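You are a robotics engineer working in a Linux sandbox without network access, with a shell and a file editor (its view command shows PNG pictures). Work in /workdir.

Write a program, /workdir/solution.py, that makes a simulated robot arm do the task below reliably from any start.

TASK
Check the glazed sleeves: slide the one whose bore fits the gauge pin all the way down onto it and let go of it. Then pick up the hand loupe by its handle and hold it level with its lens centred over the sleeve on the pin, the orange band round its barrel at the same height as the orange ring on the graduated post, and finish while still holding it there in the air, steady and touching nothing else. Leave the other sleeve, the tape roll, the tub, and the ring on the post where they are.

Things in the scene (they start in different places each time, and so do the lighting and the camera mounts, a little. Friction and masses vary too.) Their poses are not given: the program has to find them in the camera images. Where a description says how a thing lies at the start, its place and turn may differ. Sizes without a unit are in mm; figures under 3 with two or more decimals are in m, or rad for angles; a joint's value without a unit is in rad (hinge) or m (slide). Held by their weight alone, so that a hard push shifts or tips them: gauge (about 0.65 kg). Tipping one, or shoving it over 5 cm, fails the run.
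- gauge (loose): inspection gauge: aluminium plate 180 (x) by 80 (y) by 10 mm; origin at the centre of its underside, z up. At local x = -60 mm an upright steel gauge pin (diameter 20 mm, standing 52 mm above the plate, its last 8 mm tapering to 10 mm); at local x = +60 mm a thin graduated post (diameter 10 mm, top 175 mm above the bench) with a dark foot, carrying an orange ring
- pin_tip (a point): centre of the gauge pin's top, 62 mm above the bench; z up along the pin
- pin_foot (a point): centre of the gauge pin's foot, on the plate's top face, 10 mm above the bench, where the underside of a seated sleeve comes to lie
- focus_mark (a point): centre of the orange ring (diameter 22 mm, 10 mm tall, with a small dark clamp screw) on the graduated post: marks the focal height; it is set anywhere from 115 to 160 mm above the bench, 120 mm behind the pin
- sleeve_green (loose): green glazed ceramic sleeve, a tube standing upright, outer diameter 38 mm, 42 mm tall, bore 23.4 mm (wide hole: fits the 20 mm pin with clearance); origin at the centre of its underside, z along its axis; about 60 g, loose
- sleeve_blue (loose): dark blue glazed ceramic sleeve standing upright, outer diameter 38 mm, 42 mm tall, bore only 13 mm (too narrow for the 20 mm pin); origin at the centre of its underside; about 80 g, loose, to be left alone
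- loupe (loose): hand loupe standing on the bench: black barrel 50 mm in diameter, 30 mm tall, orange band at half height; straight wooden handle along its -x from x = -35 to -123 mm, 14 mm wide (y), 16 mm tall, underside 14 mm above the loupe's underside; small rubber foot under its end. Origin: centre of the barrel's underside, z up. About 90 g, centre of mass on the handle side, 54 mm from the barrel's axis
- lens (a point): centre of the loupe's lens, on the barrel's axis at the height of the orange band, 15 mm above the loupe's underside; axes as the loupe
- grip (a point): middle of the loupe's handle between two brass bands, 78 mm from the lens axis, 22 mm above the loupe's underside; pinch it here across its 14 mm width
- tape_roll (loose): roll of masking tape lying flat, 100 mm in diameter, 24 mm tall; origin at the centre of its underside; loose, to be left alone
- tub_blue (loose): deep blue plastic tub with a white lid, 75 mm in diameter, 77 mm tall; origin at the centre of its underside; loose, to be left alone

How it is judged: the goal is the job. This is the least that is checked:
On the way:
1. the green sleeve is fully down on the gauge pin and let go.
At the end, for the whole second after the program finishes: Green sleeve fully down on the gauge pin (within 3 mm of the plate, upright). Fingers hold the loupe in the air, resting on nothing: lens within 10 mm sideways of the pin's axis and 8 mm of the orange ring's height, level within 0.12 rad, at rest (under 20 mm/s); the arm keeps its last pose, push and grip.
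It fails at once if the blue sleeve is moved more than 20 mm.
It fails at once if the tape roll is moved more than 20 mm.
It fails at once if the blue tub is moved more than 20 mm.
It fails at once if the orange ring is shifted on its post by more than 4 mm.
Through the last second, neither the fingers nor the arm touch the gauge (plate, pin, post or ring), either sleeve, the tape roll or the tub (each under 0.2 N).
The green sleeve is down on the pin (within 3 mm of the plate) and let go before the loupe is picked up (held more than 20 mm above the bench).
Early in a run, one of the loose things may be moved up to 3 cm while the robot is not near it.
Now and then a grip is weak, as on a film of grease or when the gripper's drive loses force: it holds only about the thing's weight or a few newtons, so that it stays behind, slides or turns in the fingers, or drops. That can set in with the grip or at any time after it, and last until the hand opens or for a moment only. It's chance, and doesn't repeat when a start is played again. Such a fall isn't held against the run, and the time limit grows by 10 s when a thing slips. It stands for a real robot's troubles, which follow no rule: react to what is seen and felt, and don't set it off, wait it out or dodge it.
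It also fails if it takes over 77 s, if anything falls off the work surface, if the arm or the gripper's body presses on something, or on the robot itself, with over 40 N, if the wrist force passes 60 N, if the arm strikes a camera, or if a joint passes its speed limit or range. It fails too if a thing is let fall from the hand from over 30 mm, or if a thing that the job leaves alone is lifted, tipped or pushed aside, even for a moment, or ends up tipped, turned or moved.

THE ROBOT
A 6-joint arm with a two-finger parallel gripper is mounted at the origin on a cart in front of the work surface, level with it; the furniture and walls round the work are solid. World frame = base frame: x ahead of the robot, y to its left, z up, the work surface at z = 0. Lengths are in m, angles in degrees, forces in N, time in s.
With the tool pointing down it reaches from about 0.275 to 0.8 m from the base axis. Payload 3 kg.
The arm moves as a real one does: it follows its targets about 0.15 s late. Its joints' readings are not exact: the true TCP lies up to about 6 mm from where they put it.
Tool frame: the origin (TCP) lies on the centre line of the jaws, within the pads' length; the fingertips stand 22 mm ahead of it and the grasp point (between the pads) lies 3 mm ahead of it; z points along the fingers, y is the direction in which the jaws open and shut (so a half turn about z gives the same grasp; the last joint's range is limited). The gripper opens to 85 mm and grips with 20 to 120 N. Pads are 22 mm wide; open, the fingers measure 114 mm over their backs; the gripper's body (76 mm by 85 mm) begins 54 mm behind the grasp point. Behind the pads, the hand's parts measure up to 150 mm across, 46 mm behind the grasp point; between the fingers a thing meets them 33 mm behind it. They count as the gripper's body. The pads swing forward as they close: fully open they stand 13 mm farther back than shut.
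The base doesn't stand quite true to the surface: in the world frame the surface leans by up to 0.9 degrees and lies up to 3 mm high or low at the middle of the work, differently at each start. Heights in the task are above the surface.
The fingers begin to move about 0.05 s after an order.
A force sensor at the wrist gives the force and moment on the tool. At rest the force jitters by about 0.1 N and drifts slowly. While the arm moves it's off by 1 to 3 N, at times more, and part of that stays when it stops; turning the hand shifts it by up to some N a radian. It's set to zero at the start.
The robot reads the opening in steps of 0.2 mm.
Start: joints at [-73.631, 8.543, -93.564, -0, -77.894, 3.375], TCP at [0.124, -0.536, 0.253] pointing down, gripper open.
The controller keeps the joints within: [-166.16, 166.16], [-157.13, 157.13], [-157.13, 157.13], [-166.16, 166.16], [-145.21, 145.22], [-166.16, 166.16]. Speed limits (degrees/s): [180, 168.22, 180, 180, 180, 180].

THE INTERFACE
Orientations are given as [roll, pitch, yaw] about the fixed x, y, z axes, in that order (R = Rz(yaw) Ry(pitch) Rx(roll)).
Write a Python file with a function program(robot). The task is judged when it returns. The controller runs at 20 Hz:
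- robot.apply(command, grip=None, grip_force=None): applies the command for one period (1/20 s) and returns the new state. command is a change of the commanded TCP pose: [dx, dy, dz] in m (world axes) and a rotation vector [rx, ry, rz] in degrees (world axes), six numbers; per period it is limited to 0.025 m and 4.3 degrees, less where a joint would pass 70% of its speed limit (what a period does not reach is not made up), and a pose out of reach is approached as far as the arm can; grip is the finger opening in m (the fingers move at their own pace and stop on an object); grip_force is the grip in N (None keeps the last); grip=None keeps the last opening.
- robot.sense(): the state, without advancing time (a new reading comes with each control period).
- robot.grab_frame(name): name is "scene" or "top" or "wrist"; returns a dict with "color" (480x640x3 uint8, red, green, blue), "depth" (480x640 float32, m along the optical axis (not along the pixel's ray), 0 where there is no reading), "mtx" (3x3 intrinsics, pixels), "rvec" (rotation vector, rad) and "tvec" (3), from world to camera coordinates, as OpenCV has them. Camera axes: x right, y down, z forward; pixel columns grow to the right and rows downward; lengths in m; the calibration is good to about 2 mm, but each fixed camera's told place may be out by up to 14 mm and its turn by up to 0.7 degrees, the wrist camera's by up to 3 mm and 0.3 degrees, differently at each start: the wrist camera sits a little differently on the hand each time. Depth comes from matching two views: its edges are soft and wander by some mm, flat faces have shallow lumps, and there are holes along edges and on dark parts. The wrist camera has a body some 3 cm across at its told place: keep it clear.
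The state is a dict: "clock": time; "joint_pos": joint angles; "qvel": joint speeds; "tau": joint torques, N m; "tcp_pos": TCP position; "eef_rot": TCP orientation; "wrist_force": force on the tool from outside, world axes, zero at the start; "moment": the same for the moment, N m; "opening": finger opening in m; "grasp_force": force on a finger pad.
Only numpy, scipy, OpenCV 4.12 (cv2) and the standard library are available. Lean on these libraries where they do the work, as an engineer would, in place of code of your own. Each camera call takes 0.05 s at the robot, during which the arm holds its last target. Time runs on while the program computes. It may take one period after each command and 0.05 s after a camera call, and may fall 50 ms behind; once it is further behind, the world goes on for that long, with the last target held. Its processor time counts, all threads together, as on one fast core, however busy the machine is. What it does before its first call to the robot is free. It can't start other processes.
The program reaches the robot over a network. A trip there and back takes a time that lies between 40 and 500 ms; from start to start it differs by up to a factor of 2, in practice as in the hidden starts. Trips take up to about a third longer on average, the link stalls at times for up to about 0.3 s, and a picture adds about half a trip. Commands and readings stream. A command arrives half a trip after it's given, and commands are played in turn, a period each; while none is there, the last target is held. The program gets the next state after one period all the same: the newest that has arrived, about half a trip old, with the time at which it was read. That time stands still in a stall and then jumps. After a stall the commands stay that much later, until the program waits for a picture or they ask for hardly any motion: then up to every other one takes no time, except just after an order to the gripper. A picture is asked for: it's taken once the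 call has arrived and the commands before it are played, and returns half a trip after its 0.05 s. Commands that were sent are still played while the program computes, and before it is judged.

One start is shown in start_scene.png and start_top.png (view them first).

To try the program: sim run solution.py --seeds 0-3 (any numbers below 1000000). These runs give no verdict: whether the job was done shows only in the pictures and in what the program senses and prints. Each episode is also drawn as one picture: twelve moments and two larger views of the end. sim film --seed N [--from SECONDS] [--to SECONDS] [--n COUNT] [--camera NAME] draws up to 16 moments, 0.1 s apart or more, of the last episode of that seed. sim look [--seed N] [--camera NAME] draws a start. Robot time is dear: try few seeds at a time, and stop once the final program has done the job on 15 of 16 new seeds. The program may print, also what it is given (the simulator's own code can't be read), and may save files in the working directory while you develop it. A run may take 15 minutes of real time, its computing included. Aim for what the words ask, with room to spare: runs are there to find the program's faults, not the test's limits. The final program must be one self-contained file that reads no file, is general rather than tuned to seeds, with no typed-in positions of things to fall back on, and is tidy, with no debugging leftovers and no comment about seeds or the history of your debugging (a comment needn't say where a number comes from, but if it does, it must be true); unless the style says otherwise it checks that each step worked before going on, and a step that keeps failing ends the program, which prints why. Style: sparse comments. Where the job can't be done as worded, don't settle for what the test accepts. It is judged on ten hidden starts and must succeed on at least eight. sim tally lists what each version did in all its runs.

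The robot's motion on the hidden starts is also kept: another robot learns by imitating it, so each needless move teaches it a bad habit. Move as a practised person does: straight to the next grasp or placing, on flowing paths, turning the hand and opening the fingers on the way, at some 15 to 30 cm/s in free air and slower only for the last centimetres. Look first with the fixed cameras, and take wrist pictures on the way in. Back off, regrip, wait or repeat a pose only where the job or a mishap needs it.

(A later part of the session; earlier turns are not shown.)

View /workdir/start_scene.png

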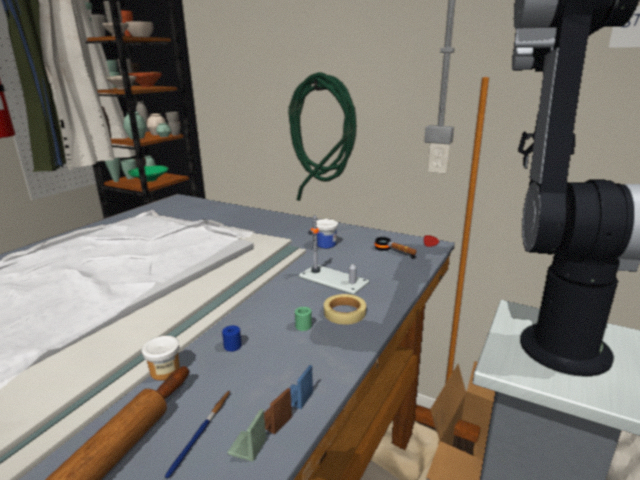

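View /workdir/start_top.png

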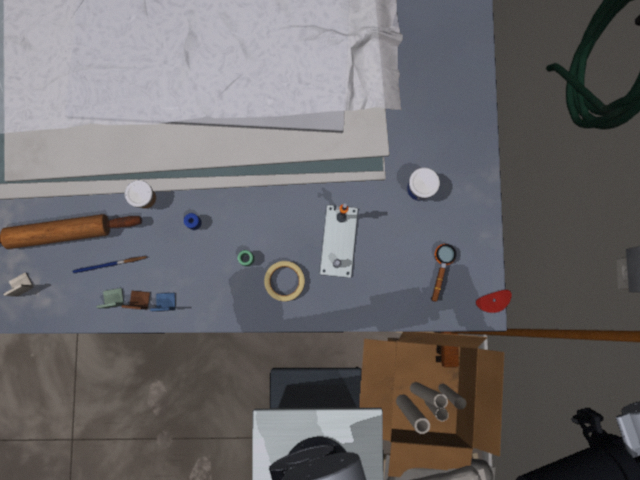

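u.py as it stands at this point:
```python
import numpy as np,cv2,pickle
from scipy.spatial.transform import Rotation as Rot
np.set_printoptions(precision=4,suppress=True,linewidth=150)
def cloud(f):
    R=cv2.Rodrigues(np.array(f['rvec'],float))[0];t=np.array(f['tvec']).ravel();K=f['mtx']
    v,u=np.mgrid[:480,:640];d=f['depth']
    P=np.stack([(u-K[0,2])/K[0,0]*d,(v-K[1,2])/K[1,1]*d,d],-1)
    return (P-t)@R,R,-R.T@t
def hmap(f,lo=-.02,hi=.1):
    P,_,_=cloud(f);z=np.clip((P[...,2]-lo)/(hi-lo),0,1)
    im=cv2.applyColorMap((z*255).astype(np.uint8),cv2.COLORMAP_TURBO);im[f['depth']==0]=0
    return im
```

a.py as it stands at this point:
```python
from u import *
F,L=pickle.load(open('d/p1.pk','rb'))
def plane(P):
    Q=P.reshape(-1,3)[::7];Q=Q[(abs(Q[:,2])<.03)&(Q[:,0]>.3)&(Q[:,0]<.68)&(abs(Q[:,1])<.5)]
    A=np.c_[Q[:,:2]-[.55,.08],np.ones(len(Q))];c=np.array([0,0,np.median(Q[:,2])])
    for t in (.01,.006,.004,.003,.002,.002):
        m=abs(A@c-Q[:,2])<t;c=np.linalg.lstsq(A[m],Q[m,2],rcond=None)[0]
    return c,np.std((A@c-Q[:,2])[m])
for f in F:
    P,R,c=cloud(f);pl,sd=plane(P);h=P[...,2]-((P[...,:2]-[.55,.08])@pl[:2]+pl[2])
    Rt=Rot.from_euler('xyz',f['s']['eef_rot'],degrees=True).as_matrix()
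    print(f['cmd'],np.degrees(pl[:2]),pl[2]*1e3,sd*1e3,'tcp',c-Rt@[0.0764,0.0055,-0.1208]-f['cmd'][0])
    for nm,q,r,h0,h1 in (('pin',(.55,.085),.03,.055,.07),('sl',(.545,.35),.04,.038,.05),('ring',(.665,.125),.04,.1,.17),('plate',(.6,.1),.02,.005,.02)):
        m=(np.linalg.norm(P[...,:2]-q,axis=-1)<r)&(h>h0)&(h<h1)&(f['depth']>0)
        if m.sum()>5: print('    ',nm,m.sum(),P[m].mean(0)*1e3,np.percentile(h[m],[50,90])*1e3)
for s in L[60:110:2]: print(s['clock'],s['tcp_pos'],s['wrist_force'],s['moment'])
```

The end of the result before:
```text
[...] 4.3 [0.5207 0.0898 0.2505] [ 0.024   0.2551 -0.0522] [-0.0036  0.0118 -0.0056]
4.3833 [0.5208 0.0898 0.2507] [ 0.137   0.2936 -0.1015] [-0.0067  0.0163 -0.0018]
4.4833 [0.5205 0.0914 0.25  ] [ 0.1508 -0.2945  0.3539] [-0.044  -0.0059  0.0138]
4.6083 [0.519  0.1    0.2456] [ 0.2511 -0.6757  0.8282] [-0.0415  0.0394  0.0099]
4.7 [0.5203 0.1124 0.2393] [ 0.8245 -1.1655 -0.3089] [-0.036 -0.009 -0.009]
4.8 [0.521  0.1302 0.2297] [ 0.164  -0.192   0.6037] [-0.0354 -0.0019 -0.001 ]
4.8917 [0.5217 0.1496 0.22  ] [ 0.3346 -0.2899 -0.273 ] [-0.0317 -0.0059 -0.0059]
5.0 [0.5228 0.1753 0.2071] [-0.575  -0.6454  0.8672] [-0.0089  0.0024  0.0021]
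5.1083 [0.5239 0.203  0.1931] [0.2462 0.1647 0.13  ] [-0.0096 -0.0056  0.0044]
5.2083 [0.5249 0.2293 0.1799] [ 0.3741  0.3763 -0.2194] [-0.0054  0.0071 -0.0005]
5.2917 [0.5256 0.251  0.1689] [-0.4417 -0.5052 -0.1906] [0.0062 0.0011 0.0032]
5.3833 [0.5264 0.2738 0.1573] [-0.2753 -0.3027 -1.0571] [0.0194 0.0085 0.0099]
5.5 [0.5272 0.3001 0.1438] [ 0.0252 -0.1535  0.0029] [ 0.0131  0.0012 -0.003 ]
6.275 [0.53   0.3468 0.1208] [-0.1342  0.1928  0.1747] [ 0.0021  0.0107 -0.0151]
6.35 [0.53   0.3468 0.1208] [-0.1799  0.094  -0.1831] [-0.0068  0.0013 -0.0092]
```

```bash
cd /workdir; cat > a.py <<'E'
from u import *
F,L=pickle.load(open('d/p1.pk','rb'))
def ortho(Q,ax,rng,val,lo,hi,s=4):
    W=int((rng[1]-rng[0])*s);H=int((rng[3]-rng[2])*s);im=np.zeros((H,W,3),np.uint8)
    u=((Q[:,ax[0]]-rng[0])*s).astype(int);v=((Q[:,ax[1]]-rng[2])*s).astype(int);m=(u>=0)&(u<W)&(v>=0)&(v<H)
    c=cv2.applyColorMap((np.clip((val-lo)/(hi-lo),0,1)*255).astype(np.uint8)[:,None],cv2.COLORMAP_TURBO)[:,0]
    for g in range(int(rng[0]//10+1)*10,rng[1],10): im[:,int((g-rng[0])*s)]=120 if g==0 else 50
    for g in range(int(rng[2]//10+1)*10,rng[3],10): im[int((g-rng[2])*s)]=120 if g==0 else 50
    im[v[m],u[m]]=c[m];return im
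if __name__=='__main__':
  rows=[]
  for k in range(3):
    D=pickle.load(open(f'd/p0_{k}.pk','rb'));s=D['s'];f=D['wrist'];Rt=Rot.from_euler('xyz',s['eef_rot'],degrees=True).as_matrix()
    P,_,_=cloud(f);Q=((P-s['tcp_pos'])@Rt)[(f['depth']>0)&(f['depth']<.2)]*1e3
    rows.append(np.hstack([ortho(Q,(1,0),(-80,80,-30,45),Q[:,2],-50,20),ortho(Q,(1,2),(-80,80,-55,20),Q[:,0],-20,30)]))
    for sg in(1,-1):
        m=(Q[:,2]>-20)&(Q[:,2]<0)&(Q[:,1]*sg>30)
        a=m&(abs(Q[:,0])<7);b=m&(abs(Q[:,1])>45)&(abs(Q[:,1])<50)
        print(k,sg,np.median(Q[a,1]),np.median(Q[b,0]))
  f=F[-1];P,_,_=cloud(f);pl=np.radians([-1.25,.2655]);h=(P[...,2]-((P[...,:2]-[.55,.08])@pl-.00106))*1e3
  m=(h>3)&(h<40)&(f['depth']>0);Q=np.c_[P[m][:,:2]*1e3,h[m]];c=Q[:,:2].mean(0);V=np.linalg.svd(Q[:,:2]-c,full_matrices=False)[2];Q[:,:2]=(Q[:,:2]-c)@V.T
  rows.append(np.hstack([ortho(Q,(0,1),(-110,50,-35,35),Q[:,2],10,35),ortho(Q[abs(Q[:,1])<3],(0,2),(-110,50,-10,60),Q[abs(Q[:,1])<3,2],10,35)]))
  rows.append(np.hstack([ortho(Q,(0,1),(-50,110,-35,35),Q[:,2],10,35),ortho(Q[abs(Q[:,1])<3],(0,2),(-50,110,-10,60),Q[abs(Q[:,1])<3,2],10,35)]))
  cv2.imwrite('m.png',np.vstack(rows))
E
python3 a.py
```

View /workdir/m.png

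```text
0 1 41.37908222289902 9.912326997168774
0 -1 -44.22709078341178 10.185644906214911
1 1 43.565202927538536 9.200809213612587
1 -1 -41.88963509297135 9.148719579293209
2 1 43.2559282930716 11.677253967544374
2 -1 -42.15139724522669 11.552567604103286
```

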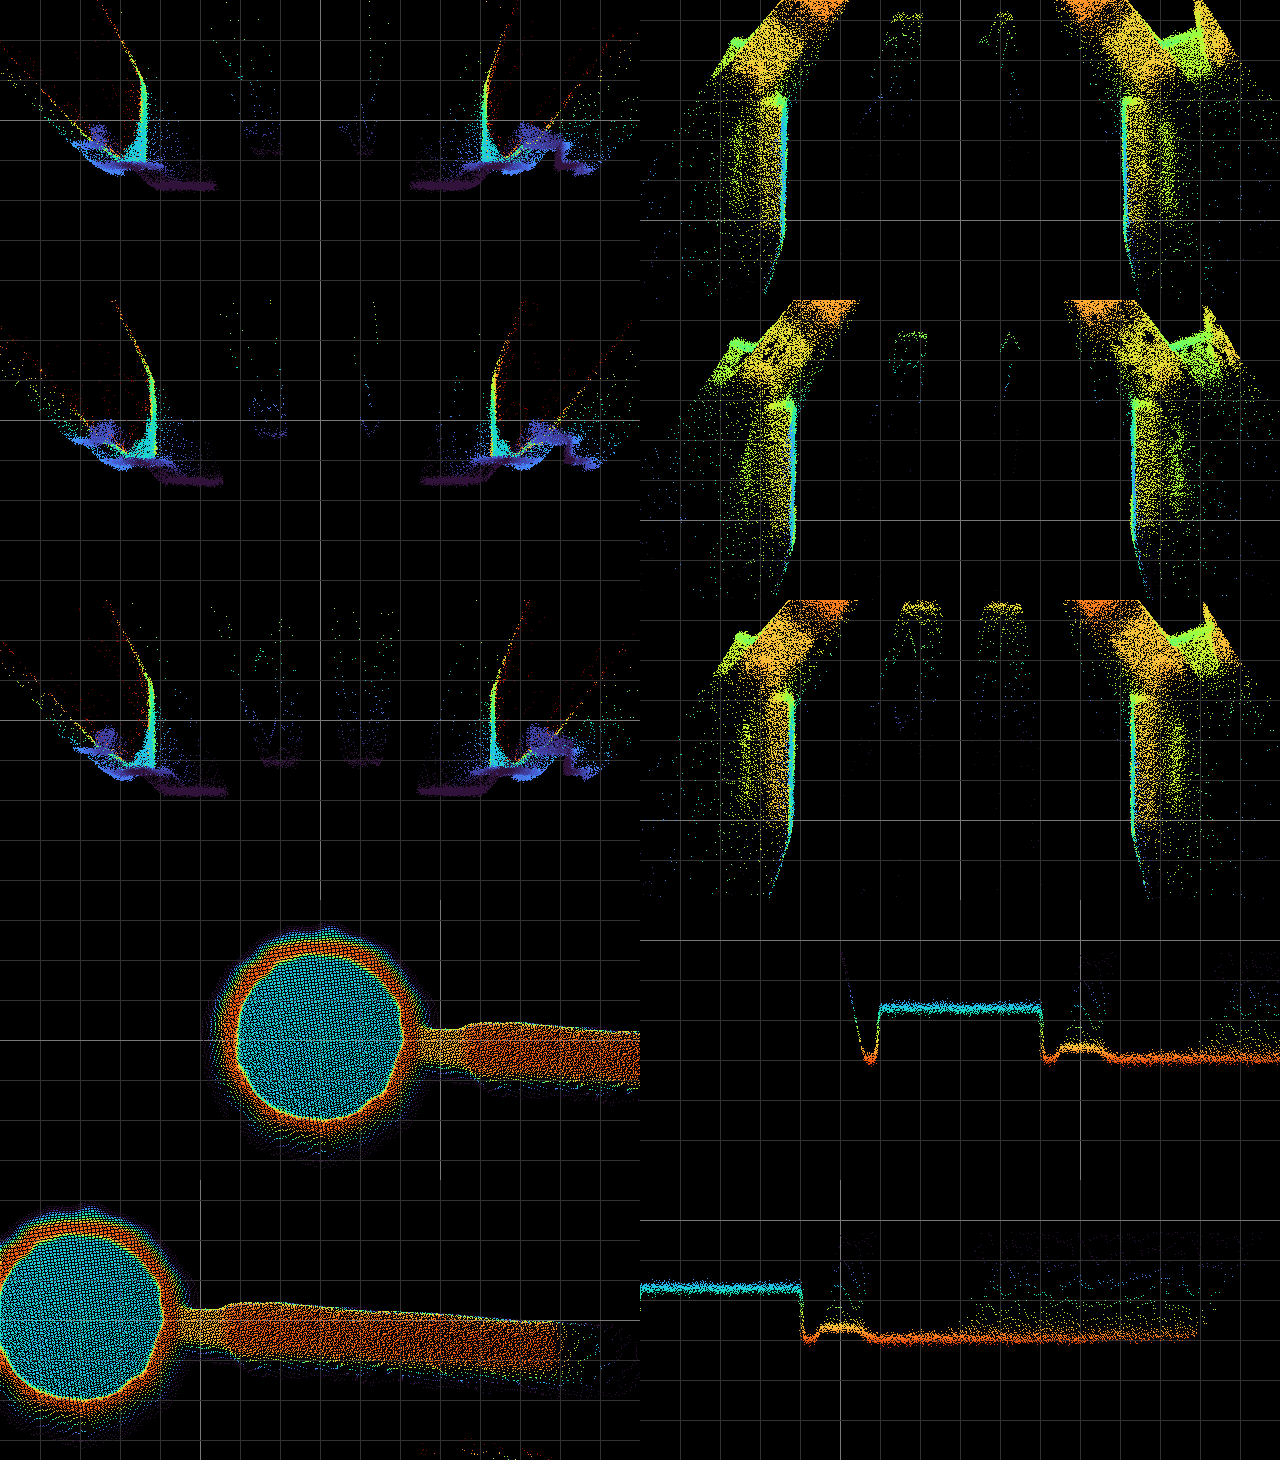

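```bash
cd /workdir; cat > solution.py <<'E'
"""Seat the green sleeve on the gauge pin, then hold the loupe over it at the ring's height."""
import cv2
import numpy as np
from scipy.ndimage import convolve1d
from scipy.optimize import least_squares
from scipy.spatial.transform import Rotation

cv2.setNumThreads(1)

DT = 0.05
FAST, NEAR, SLOW = 0.28, 0.16, 0.06   # m/s
TURN_RATE = 72.0                      # deg/s
WRIST_RANGE = 156.0                   # hand yaw either side of the arm's bearing, deg
TRIES = 5

PLATE_TOP, PIN_TOP, POST_TOP, PIN_TO_POST = 0.010, 0.062, 0.175, 0.120
SLEEVE_R, BORE_R, SLEEVE_HALF = 0.019, 0.0117, 0.021
LENS_Z, GRIP_X = 0.015, -0.078
SLEEVE_TCP, LOUPE_TCP = 0.013, 0.031  # TCP above the sleeve's centre and the loupe's underside
SLEEVE_OPEN, LOUPE_OPEN = 0.062, 0.042
SLEEVE_FORCE, LOUPE_FORCE, LIGHT_FORCE = 30.0, 80.0, 20.0
LOOK_HEIGHT = 0.125


class Mishap(Exception):
    """A step went wrong and can be tried again."""


class Failure(Exception):
    """The job can't be finished."""


# ---------------------------------------------------------------- geometry

def frame(p=(0, 0, 0), yaw=0.0, pitch=0.0, roll=0.0):
    T = np.eye(4)
    T[:3, :3] = Rotation.from_euler("xyz", [roll, pitch, yaw], degrees=True).as_matrix()
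    T[:3, 3] = p
    return T


DOWN = frame(roll=180)
inv = np.linalg.inv
norm = np.linalg.norm


def local(T, points):
    return (points - T[:3, 3]) @ T[:3, :3]


def world(T, points):
    return np.asarray(points) @ T[:3, :3].T + T[:3, 3]


def raised(T, dz):
    return frame((0, 0, dz)) @ T


def wrap(angle):
    return (angle + 180) % 360 - 180


def heading(T):
    return np.degrees(np.arctan2(T[1, 0], T[0, 0]))


def bearing(T):
    return np.degrees(np.arctan2(T[1, 3], T[0, 3]))


def angle_between(a, b):
    return np.degrees(np.arccos(np.clip(a @ b, -1, 1)))


def to_pose(T):
    """[x, y, z, yaw, pitch, roll] of the hand, its yaw unwrapped as the last joint has it."""
    roll, pitch, yaw = Rotation.from_matrix((T @ DOWN)[:3, :3]).as_euler("xyz", degrees=True)
    return np.r_[T[:3, 3], bearing(T) + wrap(yaw - bearing(T)), pitch, roll]


def to_frame(pose):
    return frame(pose[:3], *pose[3:]) @ DOWN


def reachable(T):
    return abs(wrap(heading(T) - bearing(T))) < WRIST_RANGE and 0.29 < norm(T[:2, 3]) < 0.79


def thin(points, count):
    return points[np.linspace(0, len(points) - 1, min(count, len(points))).astype(int)]


def grid(xs, ys, z=0.0):
    return np.array([(x, y, z) for x in xs for y in ys])


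def circle(radius, z=0.0, x=0.0, count=16):
    a = np.arange(count) * 2 * np.pi / count
    return np.c_[x + radius * np.cos(a), radius * np.sin(a), np.full(count, z)]


# ---------------------------------------------------------------- shapes, as signed distances

def solid(*excess):
    return np.sqrt(sum(np.maximum(e, 0) ** 2 for e in excess)) + np.minimum(np.max(excess, 0), 0)


def span(v, lo, hi):
    return np.maximum(lo - v, v - hi)


def box(p, x, half_y, z):
    return solid(span(p[:, 0], *x), abs(p[:, 1]) - half_y, span(p[:, 2], *z))


def tube(p, r, z):
    return solid(span(np.hypot(p[:, 0], p[:, 1]), *r), span(p[:, 2], *z))


def sleeve_shape(p):
    """Origin at the sleeve's centre."""
    return tube(p, (BORE_R, SLEEVE_R), (-SLEEVE_HALF, SLEEVE_HALF))


def loupe_shape(p):
    return np.min([tube(p, (0.0205, 0.025), (0, 0.030)), tube(p, (-1, 0.021), (0.013, 0.017)),
                   box(p, (-0.036, -0.024), 0.005, (0.017, 0.027)),
                   box(p, (-0.123, -0.035), 0.007, (0.014, 0.030))], 0)


def pin_shape(p):
    """Origin on the bench under the pin."""
    r = np.hypot(p[:, 0], p[:, 1])
    taper = (8 * (r - 0.005) + 5 * (p[:, 2] - PIN_TOP)) / np.hypot(8, 5)
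    return np.max([r - 0.010, taper, p[:, 2] - PIN_TOP], 0)


def hand_shape(p, opening):
    return np.min([box(p, (-0.012, 0.012), opening / 2 + 0.016, (-0.030, 0.022)),
                   box(p, (-0.020, 0.020), opening / 2 + 0.035, (-0.090, -0.025)),
                   box(p, (-0.043, 0.043), 0.043, (-0.300, -0.045)),
                   box(p, (0.030, 0.098), 0.028, (-0.160, -0.100))], 0)


def fit(shape, points, start, free=(0, 1, 2, 3, 4, 5)):
    """Refine a shape's pose on points; returns it and the share of them on its surface."""
    points = local(start, thin(points, 700))
    free = list(free)

    def step(x):
        d = np.zeros(6)
        d[free] = x
        return frame(d[:3] / 1000, *d[3:])

    def misfit(x):
        return np.r_[1000 * shape(local(step(x), points)), 0.01 * x]

    x = np.zeros(len(free))
    for scale in (3.0, 0.7):
        x = least_squares(misfit, x, loss="cauchy", f_scale=scale, ftol=1e-3, max_nfev=25).x
    return start @ step(x), np.mean(abs(misfit(x)[:len(points)]) < 1.8)


# ---------------------------------------------------------------- pictures

class View:
    """A picture as points in the world, with the bench's plane and colour found in it."""

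    def __init__(self, shot, step=1):
        self.R = cv2.Rodrigues(np.asarray(shot["rvec"], float))[0]
        self.eye = -self.R.T @ np.ravel(shot["tvec"])
        self.K = np.diag([1 / step, 1 / step, 1]) @ shot["mtx"]
        self.rgb = shot["color"][::step, ::step].astype(np.float32) + 4
        depth = shot["depth"][::step, ::step]
        v, u = np.indices(depth.shape, dtype=np.float32)
        self.rays = np.dstack([u, v, np.ones_like(u)]) @ (inv(self.K).T @ self.R).astype(np.float32)
        self.points = self.eye.astype(np.float32) + self.rays * depth[..., None]
        self.valid = depth > 0
        self.plane = self.fit_bench()
        self.h = np.where(self.valid, self.height(self.points), -1)
        r, g, b = cv2.split(self.rgb / np.median(self.rgb[abs(self.h) < 0.003][::20], 0))
        self.light = np.minimum(np.minimum(r, g), b)
        self.dark = np.maximum(np.maximum(r, g), b) < 0.7
        self.green = g > 1.17 * np.maximum(r, b)
        self.wood = (r > 1.25 * g) & (r > 1.7 * b)
        self.orange = (r > 1.6 * g) & (r > 2.4 * b)

    def fit_bench(self):
        p = self.points[::2, ::2][self.valid[::2, ::2]]
        p = thin(p[(abs(p[:, 2]) < 0.04) & (norm(p[:, :2], axis=1) < 0.75) & (p[:, 0] > 0.275)], 2000)
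        if len(p) < 200:
            raise Failure("the bench is not in view")
        A, z = np.c_[p[:, :2], np.ones(len(p))], p[:, 2]
        band = 0.001 + 0.0015 * self.eye[2]
        trios = np.random.default_rng(0).integers(len(p), size=(150, 3))
        planes = (np.linalg.pinv(A[trios]) @ z[trios][..., None])[..., 0]
        off = z - planes @ A.T
        votes = (abs(off) < band).sum(1) - 2 * (off < -3 * band).sum(1)
        plane = planes[np.argmax(np.where(norm(planes[:, :2], axis=1) < 0.06, votes, -np.inf))]
        for _ in range(4):
            on = abs(z - A @ plane) < band
            plane = np.linalg.lstsq(A[on], z[on], rcond=None)[0]
        return plane

    def height(self, p):
        return p[..., 2] - p[..., 0] * self.plane[0] - p[..., 1] * self.plane[1] - self.plane[2]

    def on_bench(self, xy, yaw=0.0, h=0.0):
        """A frame h above the bench, square to it."""
        a, b, c = self.plane
        lean = frame((xy[0], xy[1], a * xy[0] + b * xy[1] + c), 0, -np.degrees(a), np.degrees(b))
        return lean @ frame((0, 0, h), yaw)

    def at_height(self, rays, h):
        fall = rays[..., 2] - rays[..., :2] @ self.plane[:2]
        return self.eye + rays * ((h - self.height(self.eye)) / fall)[..., None]

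    def project(self, p):
        q = (p - self.eye) @ (self.K @ self.R).T
        return q[..., :2] / q[..., 2:]

    def search(self, seeds, terms, yaws=np.arange(0, 360, 6)):
        """Best upright pose for a pattern of (image, points, weight), and its score."""
        terms = [(cv2.blur(image.astype(np.float32), (2, 2)), p, w) for image, p, w in terms]

        def best(spots, angles):
            turns = Rotation.from_euler("z", angles, degrees=True).as_matrix()
            score = 0
            for image, p, weight in terms:
                uv = self.project(spots[:, None, None] + p @ turns.transpose(0, 2, 1))
                uv = uv.reshape(len(spots), -1, 2).astype(np.float32) + 0.5
                seen = cv2.remap(image, uv, None, cv2.INTER_LINEAR)
                score = score + weight * seen.reshape(len(spots), len(angles), -1).mean(2)
            i, j = np.unravel_index(np.argmax(score), score.shape)
            return spots[i], angles[j], score[i, j]

        seeds = seeds[(norm(seeds[:, :2], axis=1) < 0.85) & (seeds[:, 0] > 0.275)]
        if not len(seeds):
            return None, 0.0
        seeds = seeds[np.unique(np.round(seeds[:, :2] / 0.006), axis=0, return_index=True)[1]]
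        spot, yaw, score = best(thin(seeds, 350), np.asarray(yaws, float))
        for size in (0.003, 0.001):
            shifts = size * np.arange(-2, 3)
            spot, yaw, score = best(spot + grid(shifts, shifts), yaw + 600 * shifts)
        return self.on_bench(spot, yaw, self.height(spot)), score

    def near(self, mask, centre, radius):
        p = self.points[mask & self.valid]
        return p[norm(p - centre, axis=1) < radius]


def plate_pattern(inside, outside, z):
    """Points on and just off the plate, from the pin, z up to the plate's top."""
    def outline(m):
        xs, ys = np.linspace(-0.01, 0.13, 7), np.linspace(-0.025, 0.025, 4)
        return np.vstack([grid(xs, (-0.04 - m, 0.04 + m), z), grid((-0.03 - m, 0.15 + m), ys, z)])
    return outline(-inside), outline(outside)


def spot_gauge(view):
    """The gauge from afar: a bright plate with the orange ring over one end."""
    mid = 0.137
    seeds = view.at_height(view.rays[view.orange & ~(abs(view.h) < 0.09)], mid)
    inner, outer = (p - (PIN_TO_POST, 0, 0) for p in plate_pattern(0.005, 0.007, PLATE_TOP - mid))
    bright = view.light > 1.25
    post, score = view.search(seeds, [(bright, inner, 1), (bright, outer, -1)])
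    return post @ frame((-PIN_TO_POST, 0, -view.height(post[:3, 3]))) if score > 0.4 else None


def spot_sleeve(view):
    seeds = view.points[view.green & (view.h > 0.015) & (view.h < 0.12)]
    if len(seeds) < 15:
        return None
    gap = norm(thin(seeds, 300)[:, None] - thin(seeds, 300), axis=2)
    densest = thin(seeds, 300)[np.argmax((gap < 0.03).sum(1))]
    seeds = seeds[norm(seeds - densest, axis=1) < 0.05]
    top = np.percentile(view.height(seeds), 90)
    centre = seeds[view.height(seeds) > top - 0.01].mean(0)
    return view.on_bench(centre, 0, max(top - SLEEVE_HALF, SLEEVE_R))


def spot_loupe(view):
    """A wooden bar of the handle's size with a dark ring at one end."""
    seeds = view.points[view.wood & (view.h > 0.012) & (view.h < 0.1)]
    xs = np.linspace(-0.038, 0.038, 8)
    grip, score = view.search(seeds, [
        (view.wood, grid(xs, (-0.003, 0.003)), 1),
        (view.wood, grid(xs[::2], (-0.014, 0.014)), -1),
        (view.wood, grid((-0.051, 0.078), (0,)), -0.5),
        (view.dark, circle(0.0225, x=-GRIP_X, count=10), 0.7),
        (view.dark, circle(0.010, x=-GRIP_X, count=4), -0.4)], np.arange(0, 360, 9))
    if score < 0.85:
        return None
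    return grip @ frame((-GRIP_X, 0, -min(0.030, view.height(grip[:3, 3]))))


def measure_gauge(view, guess):
    """Pin and plate from close by; the frame is on the bench under the pin, x towards the post."""
    tip = abs(view.h - PIN_TOP + 0.002) < 0.005
    plate, bench = abs(view.h - PLATE_TOP) < 0.004, abs(view.h) < 0.004
    inner, outer = plate_pattern(0.003, 0.003, PLATE_TOP - PIN_TOP)
    seeds = view.near(tip & ~view.green, world(guess, (0, 0, PIN_TOP)), 0.08)
    top, score = view.search(seeds, [
        (tip, circle(0.004, count=8), 1), (plate, inner, 1), (bench, inner, -1), (bench, outer, 1)],
        heading(guess) + np.arange(-30, 31, 3))
    if score < 1.3:
        return None
    gauge = view.on_bench(top[:3, 3], heading(top))
    points = view.near((view.h > 0.035) & ~view.green, world(gauge, (0, 0, 0.05)), 0.02)
    gauge, share = fit(pin_shape, points, gauge, free=(0, 1))
    return gauge if share > 0.5 else None


def measure_sleeve(view, guess):
    """The sleeve's pose, standing, lying or in the hand, its z axis never downward."""
    green = cv2.erode(view.green.astype(np.uint8), np.ones((3, 3))) > 0
    points = view.near(green, guess[:3, 3], 0.06)
    if len(points) < 80:
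        return None
    pose, share = fit(sleeve_shape, points, guess, free=(0, 1, 2, 4, 5))
    if share < 0.8:
        mean = points.mean(0)
        centre = mean + 0.010 * (mean - view.eye) / norm(mean - view.eye)
        starts = [frame(centre)] + [frame(centre, yaw, 55) for yaw in range(0, 360, 90)]
        starts += [frame(centre, yaw, 90) for yaw in range(0, 180, 45)]
        fits = [fit(sleeve_shape, thin(points, 250), s, free=(0, 1, 2, 4, 5)) for s in starts]
        pose, share = max(fits + [(pose, share)], key=lambda f: f[1])
    if share < 0.6:
        return None
    return pose if pose[2, 2] > 0 else pose @ DOWN


def measure_loupe(view, guess, mask=True):
    """The loupe's pose near a guess; None if the handle seen doesn't agree with it."""
    points = view.points[view.valid & (view.h > 0.012) & mask]
    wood = cv2.erode(view.wood.astype(np.uint8), np.ones((3, 3))) > 0
    handle = view.near(wood & mask, world(guess, (GRIP_X, 0, 0.022)), 0.05)
    pose = guess
    for reach in (0.008, 0.003):
        close = points[loupe_shape(local(pose, points)) < reach]
        if len(close) < 60 or len(handle) < 30:
            return None
        pose, share = fit(loupe_shape, close, pose)
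    agree = np.mean(abs(loupe_shape(local(pose, handle))) < 0.002)
    return pose if share > 0.7 and agree > 0.7 else None


def measure_ring(view, gauge):
    """The ring's height, seen from the side, with the seated sleeve as the landmark."""
    def blob(mask, point, radius):
        count, labels, stats, centres = cv2.connectedComponentsWithStats(mask.astype(np.uint8))
        reach = radius * view.K[0, 0] / norm(point - view.eye)
        area = stats[1:, 4] * (norm(centres[1:] - view.project(point), axis=1) < reach)
        if count < 2 or area.max() < 8:
            return None
        pixels = np.argwhere(labels == 1 + np.argmax(area))[:, ::-1].astype(np.int32)
        hull = cv2.moments(cv2.convexHull(pixels))
        return np.array([hull["m10"], hull["m01"], hull["m00"]]) @ inv(view.K).T @ view.R

    seat = PLATE_TOP + SLEEVE_HALF
    ray = blob(view.green, world(gauge, (0, 0, seat)), 0.05)
    if ray is None:
        return None
    seen = view.on_bench(view.at_height(ray, seat), heading(gauge))
    ray = blob(view.orange, world(seen, (PIN_TO_POST, 0, 0.137)), 0.04)
    if ray is None:
        return None
    gap = world(seen, (PIN_TO_POST, 0, 0)) - view.eye
    height = np.linalg.lstsq(np.c_[ray, -seen[:3, 2]], gap, rcond=None)[0][1]
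    return height if 0.105 < height < 0.170 else None


# ---------------------------------------------------------------- motion

class Arm:
    def __init__(self, robot):
        self.robot = robot
        self.state = robot.sense()
        self.target = frame(self.state["tcp_pos"], *self.state["eef_rot"][::-1])
        self.opening = self.state["opening"]
        self.order = {}
        self.load = None   # (shape, its pose in the hand, width between the pads)

    def step(self, target):
        turn = Rotation.from_matrix(target[:3, :3] @ self.target[:3, :3].T).as_rotvec(degrees=True)
        self.state = self.robot.apply(np.r_[target[:3, 3] - self.target[:3, 3], turn], **self.order)
        self.target, self.order = target, {}

    def wait(self, done, seconds):
        for _ in range(round(seconds / DT)):
            if done():
                return True
            self.step(self.target)
        return done()

    def fingers(self, opening, force=None):
        self.opening, self.order = opening, {"grip": opening, "grip_force": force}

    def dropped(self):
        return self.load is not None and self.state["opening"] < self.load[2] - 0.005

    def move(self, *legs, limit=20.0):
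        """Flow through (frame, speed) legs; stops early and raises on a push or a lost load."""
        poses, times = [to_pose(self.target)], [0.0]
        for target, speed in legs:
            poses.append(to_pose(target))
            d = poses[-1] - poses[-2]
            times.append(times[-1] + max(norm(d[:3]) / speed, norm(d[3:]) / TURN_RATE, 1e-3))
        window = np.hanning(11)[1:-1]
        clock = np.arange(-4, times[-1] / DT + 5) * DT
        path = np.array([np.interp(clock, times, p) for p in np.transpose(poses)]).T
        path = convolve1d(path, window / window.sum(), axis=0, mode="nearest")
        rest = np.array(self.state["wrist_force"])
        for i in range(1, len(path)):
            self.step(to_frame(path[i]))
            if norm(self.state["wrist_force"] - rest) > limit:
                self.step(to_frame(path[max(i - 3, 0)]))
                raise Mishap("met something on the way")
            if self.dropped():
                for ahead in (0.8, 1.4, 1.8, 2.0):
                    self.step(to_frame(path[i] + ahead * (path[i] - path[i - 1])))
                raise Mishap("it slipped out of the fingers")

    def close(self, force):
        self.fingers(0.0, force)
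        self.step(self.target)

    def await_grip(self, shape, pose, width):
        widths = [np.inf, np.inf]

        def shut():
            widths.append(self.state["opening"])
            still = abs(widths[-1] - widths[-3]) < 0.0005 and widths[-1] < width + 0.004
            return still and (self.state["grasp_force"] > 0.5 or widths[-1] < 0.003)

        self.wait(shut, 2.0)
        if abs(self.state["opening"] - width) > 0.004:
            raise Mishap("the fingers missed it")
        self.opening = self.state["opening"]
        self.load = (shape, inv(self.target) @ pose, self.opening)

    def release(self, opening):
        self.load = None
        self.fingers(opening)
        self.step(self.target)

    def await_open(self):
        if not self.wait(lambda: self.state["opening"] > self.opening - 0.012, 2.0):
            raise Failure("the fingers don't open")


class Job:
    def __init__(self, robot):
        self.robot = robot
        self.arm = Arm(robot)
        self.mount = None

    # ------------------------------------------------------------ looking

    def fixed_view(self, name):
        return View(self.robot.grab_frame(name))

    def wrist_view(self):
        """A wrist picture; its .hand is where the hand was when it was taken."""
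        view = View(self.robot.grab_frame("wrist"), step=2)
        camera = np.eye(4)
        camera[:3, :3], camera[:3, 3] = view.R.T, view.eye
        view.hand = camera @ inv(self.mount)
        return view

    def survey(self):
        shot = self.robot.grab_frame("wrist")
        camera = np.eye(4)
        camera[:3, :3], camera[:3, 3] = cv2.Rodrigues(shot["rvec"])[0], np.ravel(shot["tvec"])
        self.mount = inv(camera @ self.arm.target)
        for _ in range(3):
            view = self.fixed_view("top")
            found = {"gauge": spot_gauge(view), "green sleeve": spot_sleeve(view), "loupe": spot_loupe(view)}
            missing = [name for name, pose in found.items() if pose is None]
            if not missing:
                break
        else:
            raise Failure("can't find the " + ", ".join(missing))
        self.gauge, self.sleeve, self.loupe = found.values()
        self.gauge_doubt = 0.025
        self.bench = view
        p = view.points[(view.h > 0.015) & (view.h < 0.2)]
        p = p[(p[:, 0] > 0.275) & (norm(p[:, :2], axis=1) < 0.85)]
        p = p[(box(local(self.gauge, p), (-0.03, 0.15), 0.04, (0, 0.2)) > 0.005)
              & (norm(p[:, :2] - self.sleeve[:2, 3], axis=1) > 0.03)
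              & (loupe_shape(local(self.loupe, p)) > 0.012)]
        self.clutter = p[np.unique(np.round(p / 0.012), axis=0, return_index=True)[1]]

    # ------------------------------------------------------------ planning

    def clearance(self, hand, clutter=None, pin=True):
        post = np.vstack([circle(0.028 + self.gauge_doubt, z, PIN_TO_POST, 12)
                          for z in np.linspace(0.03, POST_TOP, 8)])
        tall = np.vstack([post, circle(SLEEVE_R, PIN_TOP, count=8)]) if pin else post
        p = local(hand, np.vstack([self.clutter if clutter is None else clutter, world(self.gauge, tall)]))
        p = p[norm(p, axis=1) < 0.22]
        gap = hand_shape(p, self.arm.opening)
        if self.arm.load:
            shape, held, _ = self.arm.load
            gap = np.minimum(gap, shape(local(held, p)))
        return gap.min(initial=0.1)

    def choose(self, hands, **obstacles):
        """Of several hand poses, the one with least turning that leaves room."""
        now = to_pose(self.arm.target)[3]
        hands = sorted(filter(reachable, hands), key=lambda T: abs(to_pose(T)[3] - now))
        best, least = None, np.inf
        for hand in hands:
            turn = abs(to_pose(hand)[3] - now)
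            if turn < least:
                cost = turn + 6000 * max(0, 0.025 - self.clearance(hand, **obstacles))
                if cost < least:
                    best, least = hand, cost
        if best is None:
            raise Failure("it is out of reach")
        return best

    def travel(self, goal, lift=0.0):
        """Rise by lift, then take the shortest clear arc to goal."""
        start = raised(self.arm.target, lift)
        a, b = to_pose(start), to_pose(goal)
        side = np.cross(b[:3] - a[:3], (0, 0, 1))
        side /= max(norm(side), 1e-6)
        need = min(0.025, self.clearance(start) - 0.003, self.clearance(goal) - 0.003)
        t = np.linspace(0, 1, 11)[1:, None]
        bulges = [(up, out) for up in (0, 0.025, 0.05, 0.09, 0.14) for out in (0, 0.04, -0.04, 0.08, -0.08)]
        best, room = None, -np.inf
        for up, out in sorted(bulges, key=norm):
            arc = a + t * (b - a) + 4 * t * (1 - t) * np.r_[out * side + (0, 0, up), 0, 0, 0]
            if norm(arc[:-1, :2], axis=1).min() < min(0.34, norm(a[:2]), norm(b[:2])):
                continue
            arc = [to_frame(pose) for pose in arc]
            gap = min(self.clearance(hand) for hand in arc)
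            if gap > room:
                best, room = arc, gap
            if gap >= need:
                break
        if room < min(need, 0.005):
            raise Failure("there is no clear path")
        self.arm.move(*[(start, NEAR)] * (lift > 0), *[(hand, FAST) for hand in best])

    def descend(self, hand, rise):
        self.arm.move((raised(hand, rise), NEAR), (raised(hand, 0.012), NEAR), (hand, SLOW), limit=12)

    def lift_to(self, height):
        return max(0.0, height - self.bench.height(self.arm.target[:3, 3]))

    # ------------------------------------------------------------ the sleeve

    def sleeve_grasps(self, sleeve):
        centre = sleeve[:3, 3]
        h = self.bench.height(centre) + SLEEVE_TCP
        now = heading(self.arm.target)
        return [self.bench.on_bench(centre, now + turn, h) @ DOWN for turn in range(-180, 180, 10)]

    def pick_sleeve(self):
        arm = self.arm
        arm.fingers(SLEEVE_OPEN)
        hand = self.choose(self.sleeve_grasps(self.sleeve))
        self.travel(raised(hand, LOOK_HEIGHT - SLEEVE_HALF - SLEEVE_TCP), self.lift_to(0.1))
        view = self.bench = self.wrist_view()
        guess = spot_sleeve(view)
        sleeve = None if guess is None else measure_sleeve(view, guess)
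        if sleeve is None:
            raise Mishap("the sleeve isn't where it was")
        self.sleeve = sleeve
        p = thin(view.points[(view.h > 0.012) & (view.h < 0.085)], 3000)
        p = p[(sleeve_shape(local(sleeve, p)) > 0.015) & (hand_shape(local(view.hand, p), SLEEVE_OPEN) > 0.04)]
        self.descend(self.choose(self.sleeve_grasps(sleeve), clutter=p), 0.055)
        arm.close(SLEEVE_FORCE)
        arm.await_grip(sleeve_shape, sleeve, 2 * SLEEVE_R)

    def seat_sleeve(self):
        arm = self.arm
        now = heading(arm.target)
        seat_tcp = PLATE_TOP + SLEEVE_HALF + SLEEVE_TCP
        seats = [self.bench.on_bench(self.gauge[:3, 3], now + turn, seat_tcp) @ DOWN for turn in range(-180, 180, 10)]
        hand = self.choose(seats, pin=False)
        # Stop short of the pin, where the camera sees it past the sleeve.
        self.travel(raised(hand, 0.086) @ frame((-0.052, 0, 0)), self.lift_to(0.09))
        view = self.bench = self.wrist_view()
        sleeve = measure_sleeve(view, view.hand @ arm.load[1])
        gauge = measure_gauge(view, self.gauge)
        if sleeve is None or gauge is None:
            raise Mishap("can't see the sleeve and the pin")
        self.gauge, self.gauge_doubt = gauge, 0.0
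        held = inv(view.hand) @ sleeve
        hand = view.on_bench(gauge[:3, 3], heading(arm.target)) @ DOWN
        hand[:3, 3] += world(gauge, (0, 0, PLATE_TOP + SLEEVE_HALF + 0.0005)) - world(hand, held[:3, 3])
        up = lambda h: frame(h * gauge[:3, 2]) @ hand
        arm.move((up(0.070), NEAR), (up(0.040), SLOW), (up(0.010), 0.1), (hand, 0.04), limit=12)
        arm.release(SLEEVE_OPEN)
        arm.wait(lambda: False, 0.15)
        view = self.bench = self.wrist_view()
        self.sleeve = measure_sleeve(view, hand @ held)
        arm.await_open()
        self.gauge = view.on_bench(gauge[:3, 3], heading(gauge))
        print("held", held[:3, 3], held[:3, 2], "seated", local(self.gauge, self.sleeve[:3, 3]))

    # ------------------------------------------------------------ the loupe

    def loupe_grasp(self, loupe):
        """Lens towards the camera unless that takes much more turning."""
        now = to_pose(self.arm.target)[3]
        hands = [(loupe @ frame((GRIP_X, 0, LOUPE_TCP), flip) @ DOWN, flip) for flip in (0, 180)]
        costs = [(abs(to_pose(hand)[3] - now) + flip / 2, i) for i, (hand, flip) in enumerate(hands) if reachable(hand)]
        if not costs:
            raise Failure("the loupe is out of reach")
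        return hands[min(costs)[1]][0]

    def pick_loupe(self):
        arm = self.arm
        hand = self.loupe_grasp(self.loupe)
        look = frame(0.03 * self.loupe[:3, 0]) @ raised(hand, LOOK_HEIGHT - LOUPE_TCP)
        self.travel(look, self.lift_to(0.105))
        view = self.bench = self.wrist_view()
        guess = spot_loupe(view)
        loupe = None if guess is None else measure_loupe(view, guess)
        if loupe is None:
            raise Mishap("the loupe isn't where it was")
        print("loupe", inv(view.on_bench(loupe[:3, 3], heading(loupe))) @ loupe)
        self.loupe = view.on_bench(loupe[:3, 3], heading(loupe))
        arm.fingers(LOUPE_OPEN)
        self.descend(self.loupe_grasp(self.loupe), 0.05)
        arm.close(LOUPE_FORCE)
        self.ring = measure_ring(self.fixed_view("scene"), self.gauge)
        print("ring", self.ring)
        arm.await_grip(loupe_shape, self.loupe, 0.014)

    def loupe_in_hand(self):
        view = self.wrist_view()
        p = local(view.hand, view.points)
        loupe = measure_loupe(view, view.hand @ self.arm.load[1], (abs(p[..., 0]) > 0.022) & (p[..., 2] > -0.02))
        print("in hand", inv(self.arm.load[1]) @ inv(view.hand) @ loupe)
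        return inv(view.hand) @ loupe

    def hold_loupe(self):
        arm = self.arm
        arm.move((raised(arm.target, 0.04), NEAR))
        held = self.loupe_in_hand()
        now = heading(inv(self.gauge) @ arm.target @ held)
        hands = [self.gauge @ frame((0, 0, self.ring - LENS_Z), now + turn) @ inv(held) for turn in range(-180, 180, 10)]
        self.travel(self.choose(hands))
        self.loupe_in_hand()

    def run(self):
        self.survey()
        self.pick_sleeve()
        self.seat_sleeve()
        self.pick_loupe()
        self.hold_loupe()


def program(robot):
    try:
        Job(robot).run()
    except Failure as why:
        print("Stopped:", why)
E
cat > a.py <<'E'
from u import *
import time
from solution import *
def show(T): return None if T is None else (np.round(T[:3,3]*1e3,1),round(heading(T),1),T[:3,2])
for k in range(3):
    D=pickle.load(open(f'd/p0_{k}.pk','rb'));t=time.time();v=View(D['top']);print(v.plane,time.time()-t)
    for f in (spot_gauge,spot_sleeve,spot_loupe):
        t=time.time();print(f.__name__,show(f(v)),time.time()-t)
    if k==0: G=spot_gauge(v)
F,L=pickle.load(open('d/p1.pk','rb'))
for i in (0,4,7):
    t=time.time();v=View(F[i],2);print(time.time()-t,show(measure_gauge(v,G)),time.time()-t)
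for i in (1,2,3):
    t=time.time();v=View(F[i],2);g=spot_sleeve(v);print(show(g),show(measure_sleeve(v,g)),time.time()-t)
for i in (8,10):
    t=time.time();v=View(F[i],2);g=spot_loupe(v);print(show(g),show(measure_loupe(v,g)),time.time()-t)
E
OMP_NUM_THREADS=1 python3 a.py
```

```text
[-0.0129  0.0064  0.0027] 0.045049190521240234
spot_gauge (array([546.7,  91.5,  -3.8]), np.float64(16.2), array([ 0.0129, -0.0064,  0.9999])) 0.0762486457824707
spot_sleeve (array([543. , 351.3,  16.9]), np.float64(0.0), array([ 0.0129, -0.0064,  0.9999])) 0.00556182861328125
spot_loupe (array([ 561.9, -162.7,   -5.6]), np.float64(36.6), array([ 0.0129, -0.0064,  0.9999])) 0.050927162170410156
[0.0016 0.0128 0.0078] 0.04098391532897949
spot_gauge (array([ 488.6, -104. ,    7.3]), np.float64(-14.4), array([-0.0016, -0.0128,  0.9999])) 0.05860304832458496
spot_sleeve (array([566.3, 343.5,  32.1]), np.float64(0.0), array([-0.0016, -0.0128,  0.9999])) 0.0061359405517578125
spot_loupe (array([ 566.1, -275.9,    5.2]), np.float64(157.2), array([-0.0016, -0.0128,  0.9999])) 0.04716181755065918
[ 0.0081 -0.0049 -0.002 ] 0.02825760841369629
spot_gauge (array([487.4,   6.3,   1.9]), np.float64(3.0), array([-0.0081,  0.0049,  1.    ])) 0.052629947662353516
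spot_sleeve (array([527.7, 158.5,  20.5]), np.float64(0.0), array([-0.0081,  0.0049,  1.    ])) 0.004228830337524414
spot_loupe (array([ 486.7, -145.7,    2.6]), np.float64(71.4), array([-0.0081,  0.0049,  1.    ])) 0.05285310745239258
0.012128591537475586 (array([552.9,  78.2,  -2.2]), np.float64(15.0), array([ 0.0231, -0.0012,  0.9997])) 0.025875091552734375
0.010417461395263672 (array([553.5,  77.6,  -2.5]), np.float64(15.6), array([0.0236, 0.0001, 0.9997])) 0.022071361541748047
0.012482881546020508 (array([553.6,  78.1,  -2.3]), np.float64(15.0), array([ 0.0237, -0.0004,  0.9997])) 0.028959989547729492
(array([551.4, 333.2,  18.4]), np.float64(-0.0), array([0.0229, 0.0033, 0.9997])) (array([549.2, 333.7,  17.9]), np.float64(-0.0), array([0.031 , 0.0159, 0.9994])) 0.028691768646240234
(array([550.9, 333.5,  18.5]), np.float64(0.0), array([0.023 , 0.0035, 0.9997])) (array([549.5, 333.8,  17.9]), np.float64(0.0), array([0.0189, 0.0061, 0.9998])) 0.02249455451965332
(array([551.1, 332.9,  18.4]), np.float64(0.0), array([0.023 , 0.0038, 0.9997])) (array([550. , 333.9,  18. ]), np.float64(0.0), array([0.0172, 0.0115, 0.9998])) 0.024266481399536133
(array([ 568. , -177.1,   -2.5]), np.float64(35.4), array([ 0.0213, -0.0045,  0.9998])) (array([ 567.2, -177.2,   -2.7]), np.float64(36.1), array([ 0.0231, -0.0123,  0.9997])) 0.055283308029174805
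(array([ 568. , -177.5,   -2.3]), np.float64(34.8), array([ 0.0216, -0.0047,  0.9998])) (array([ 567.6, -177.6,   -2.7]), np.float64(36.1), array([ 0.0205, -0.0057,  0.9998])) 0.05806732177734375
```

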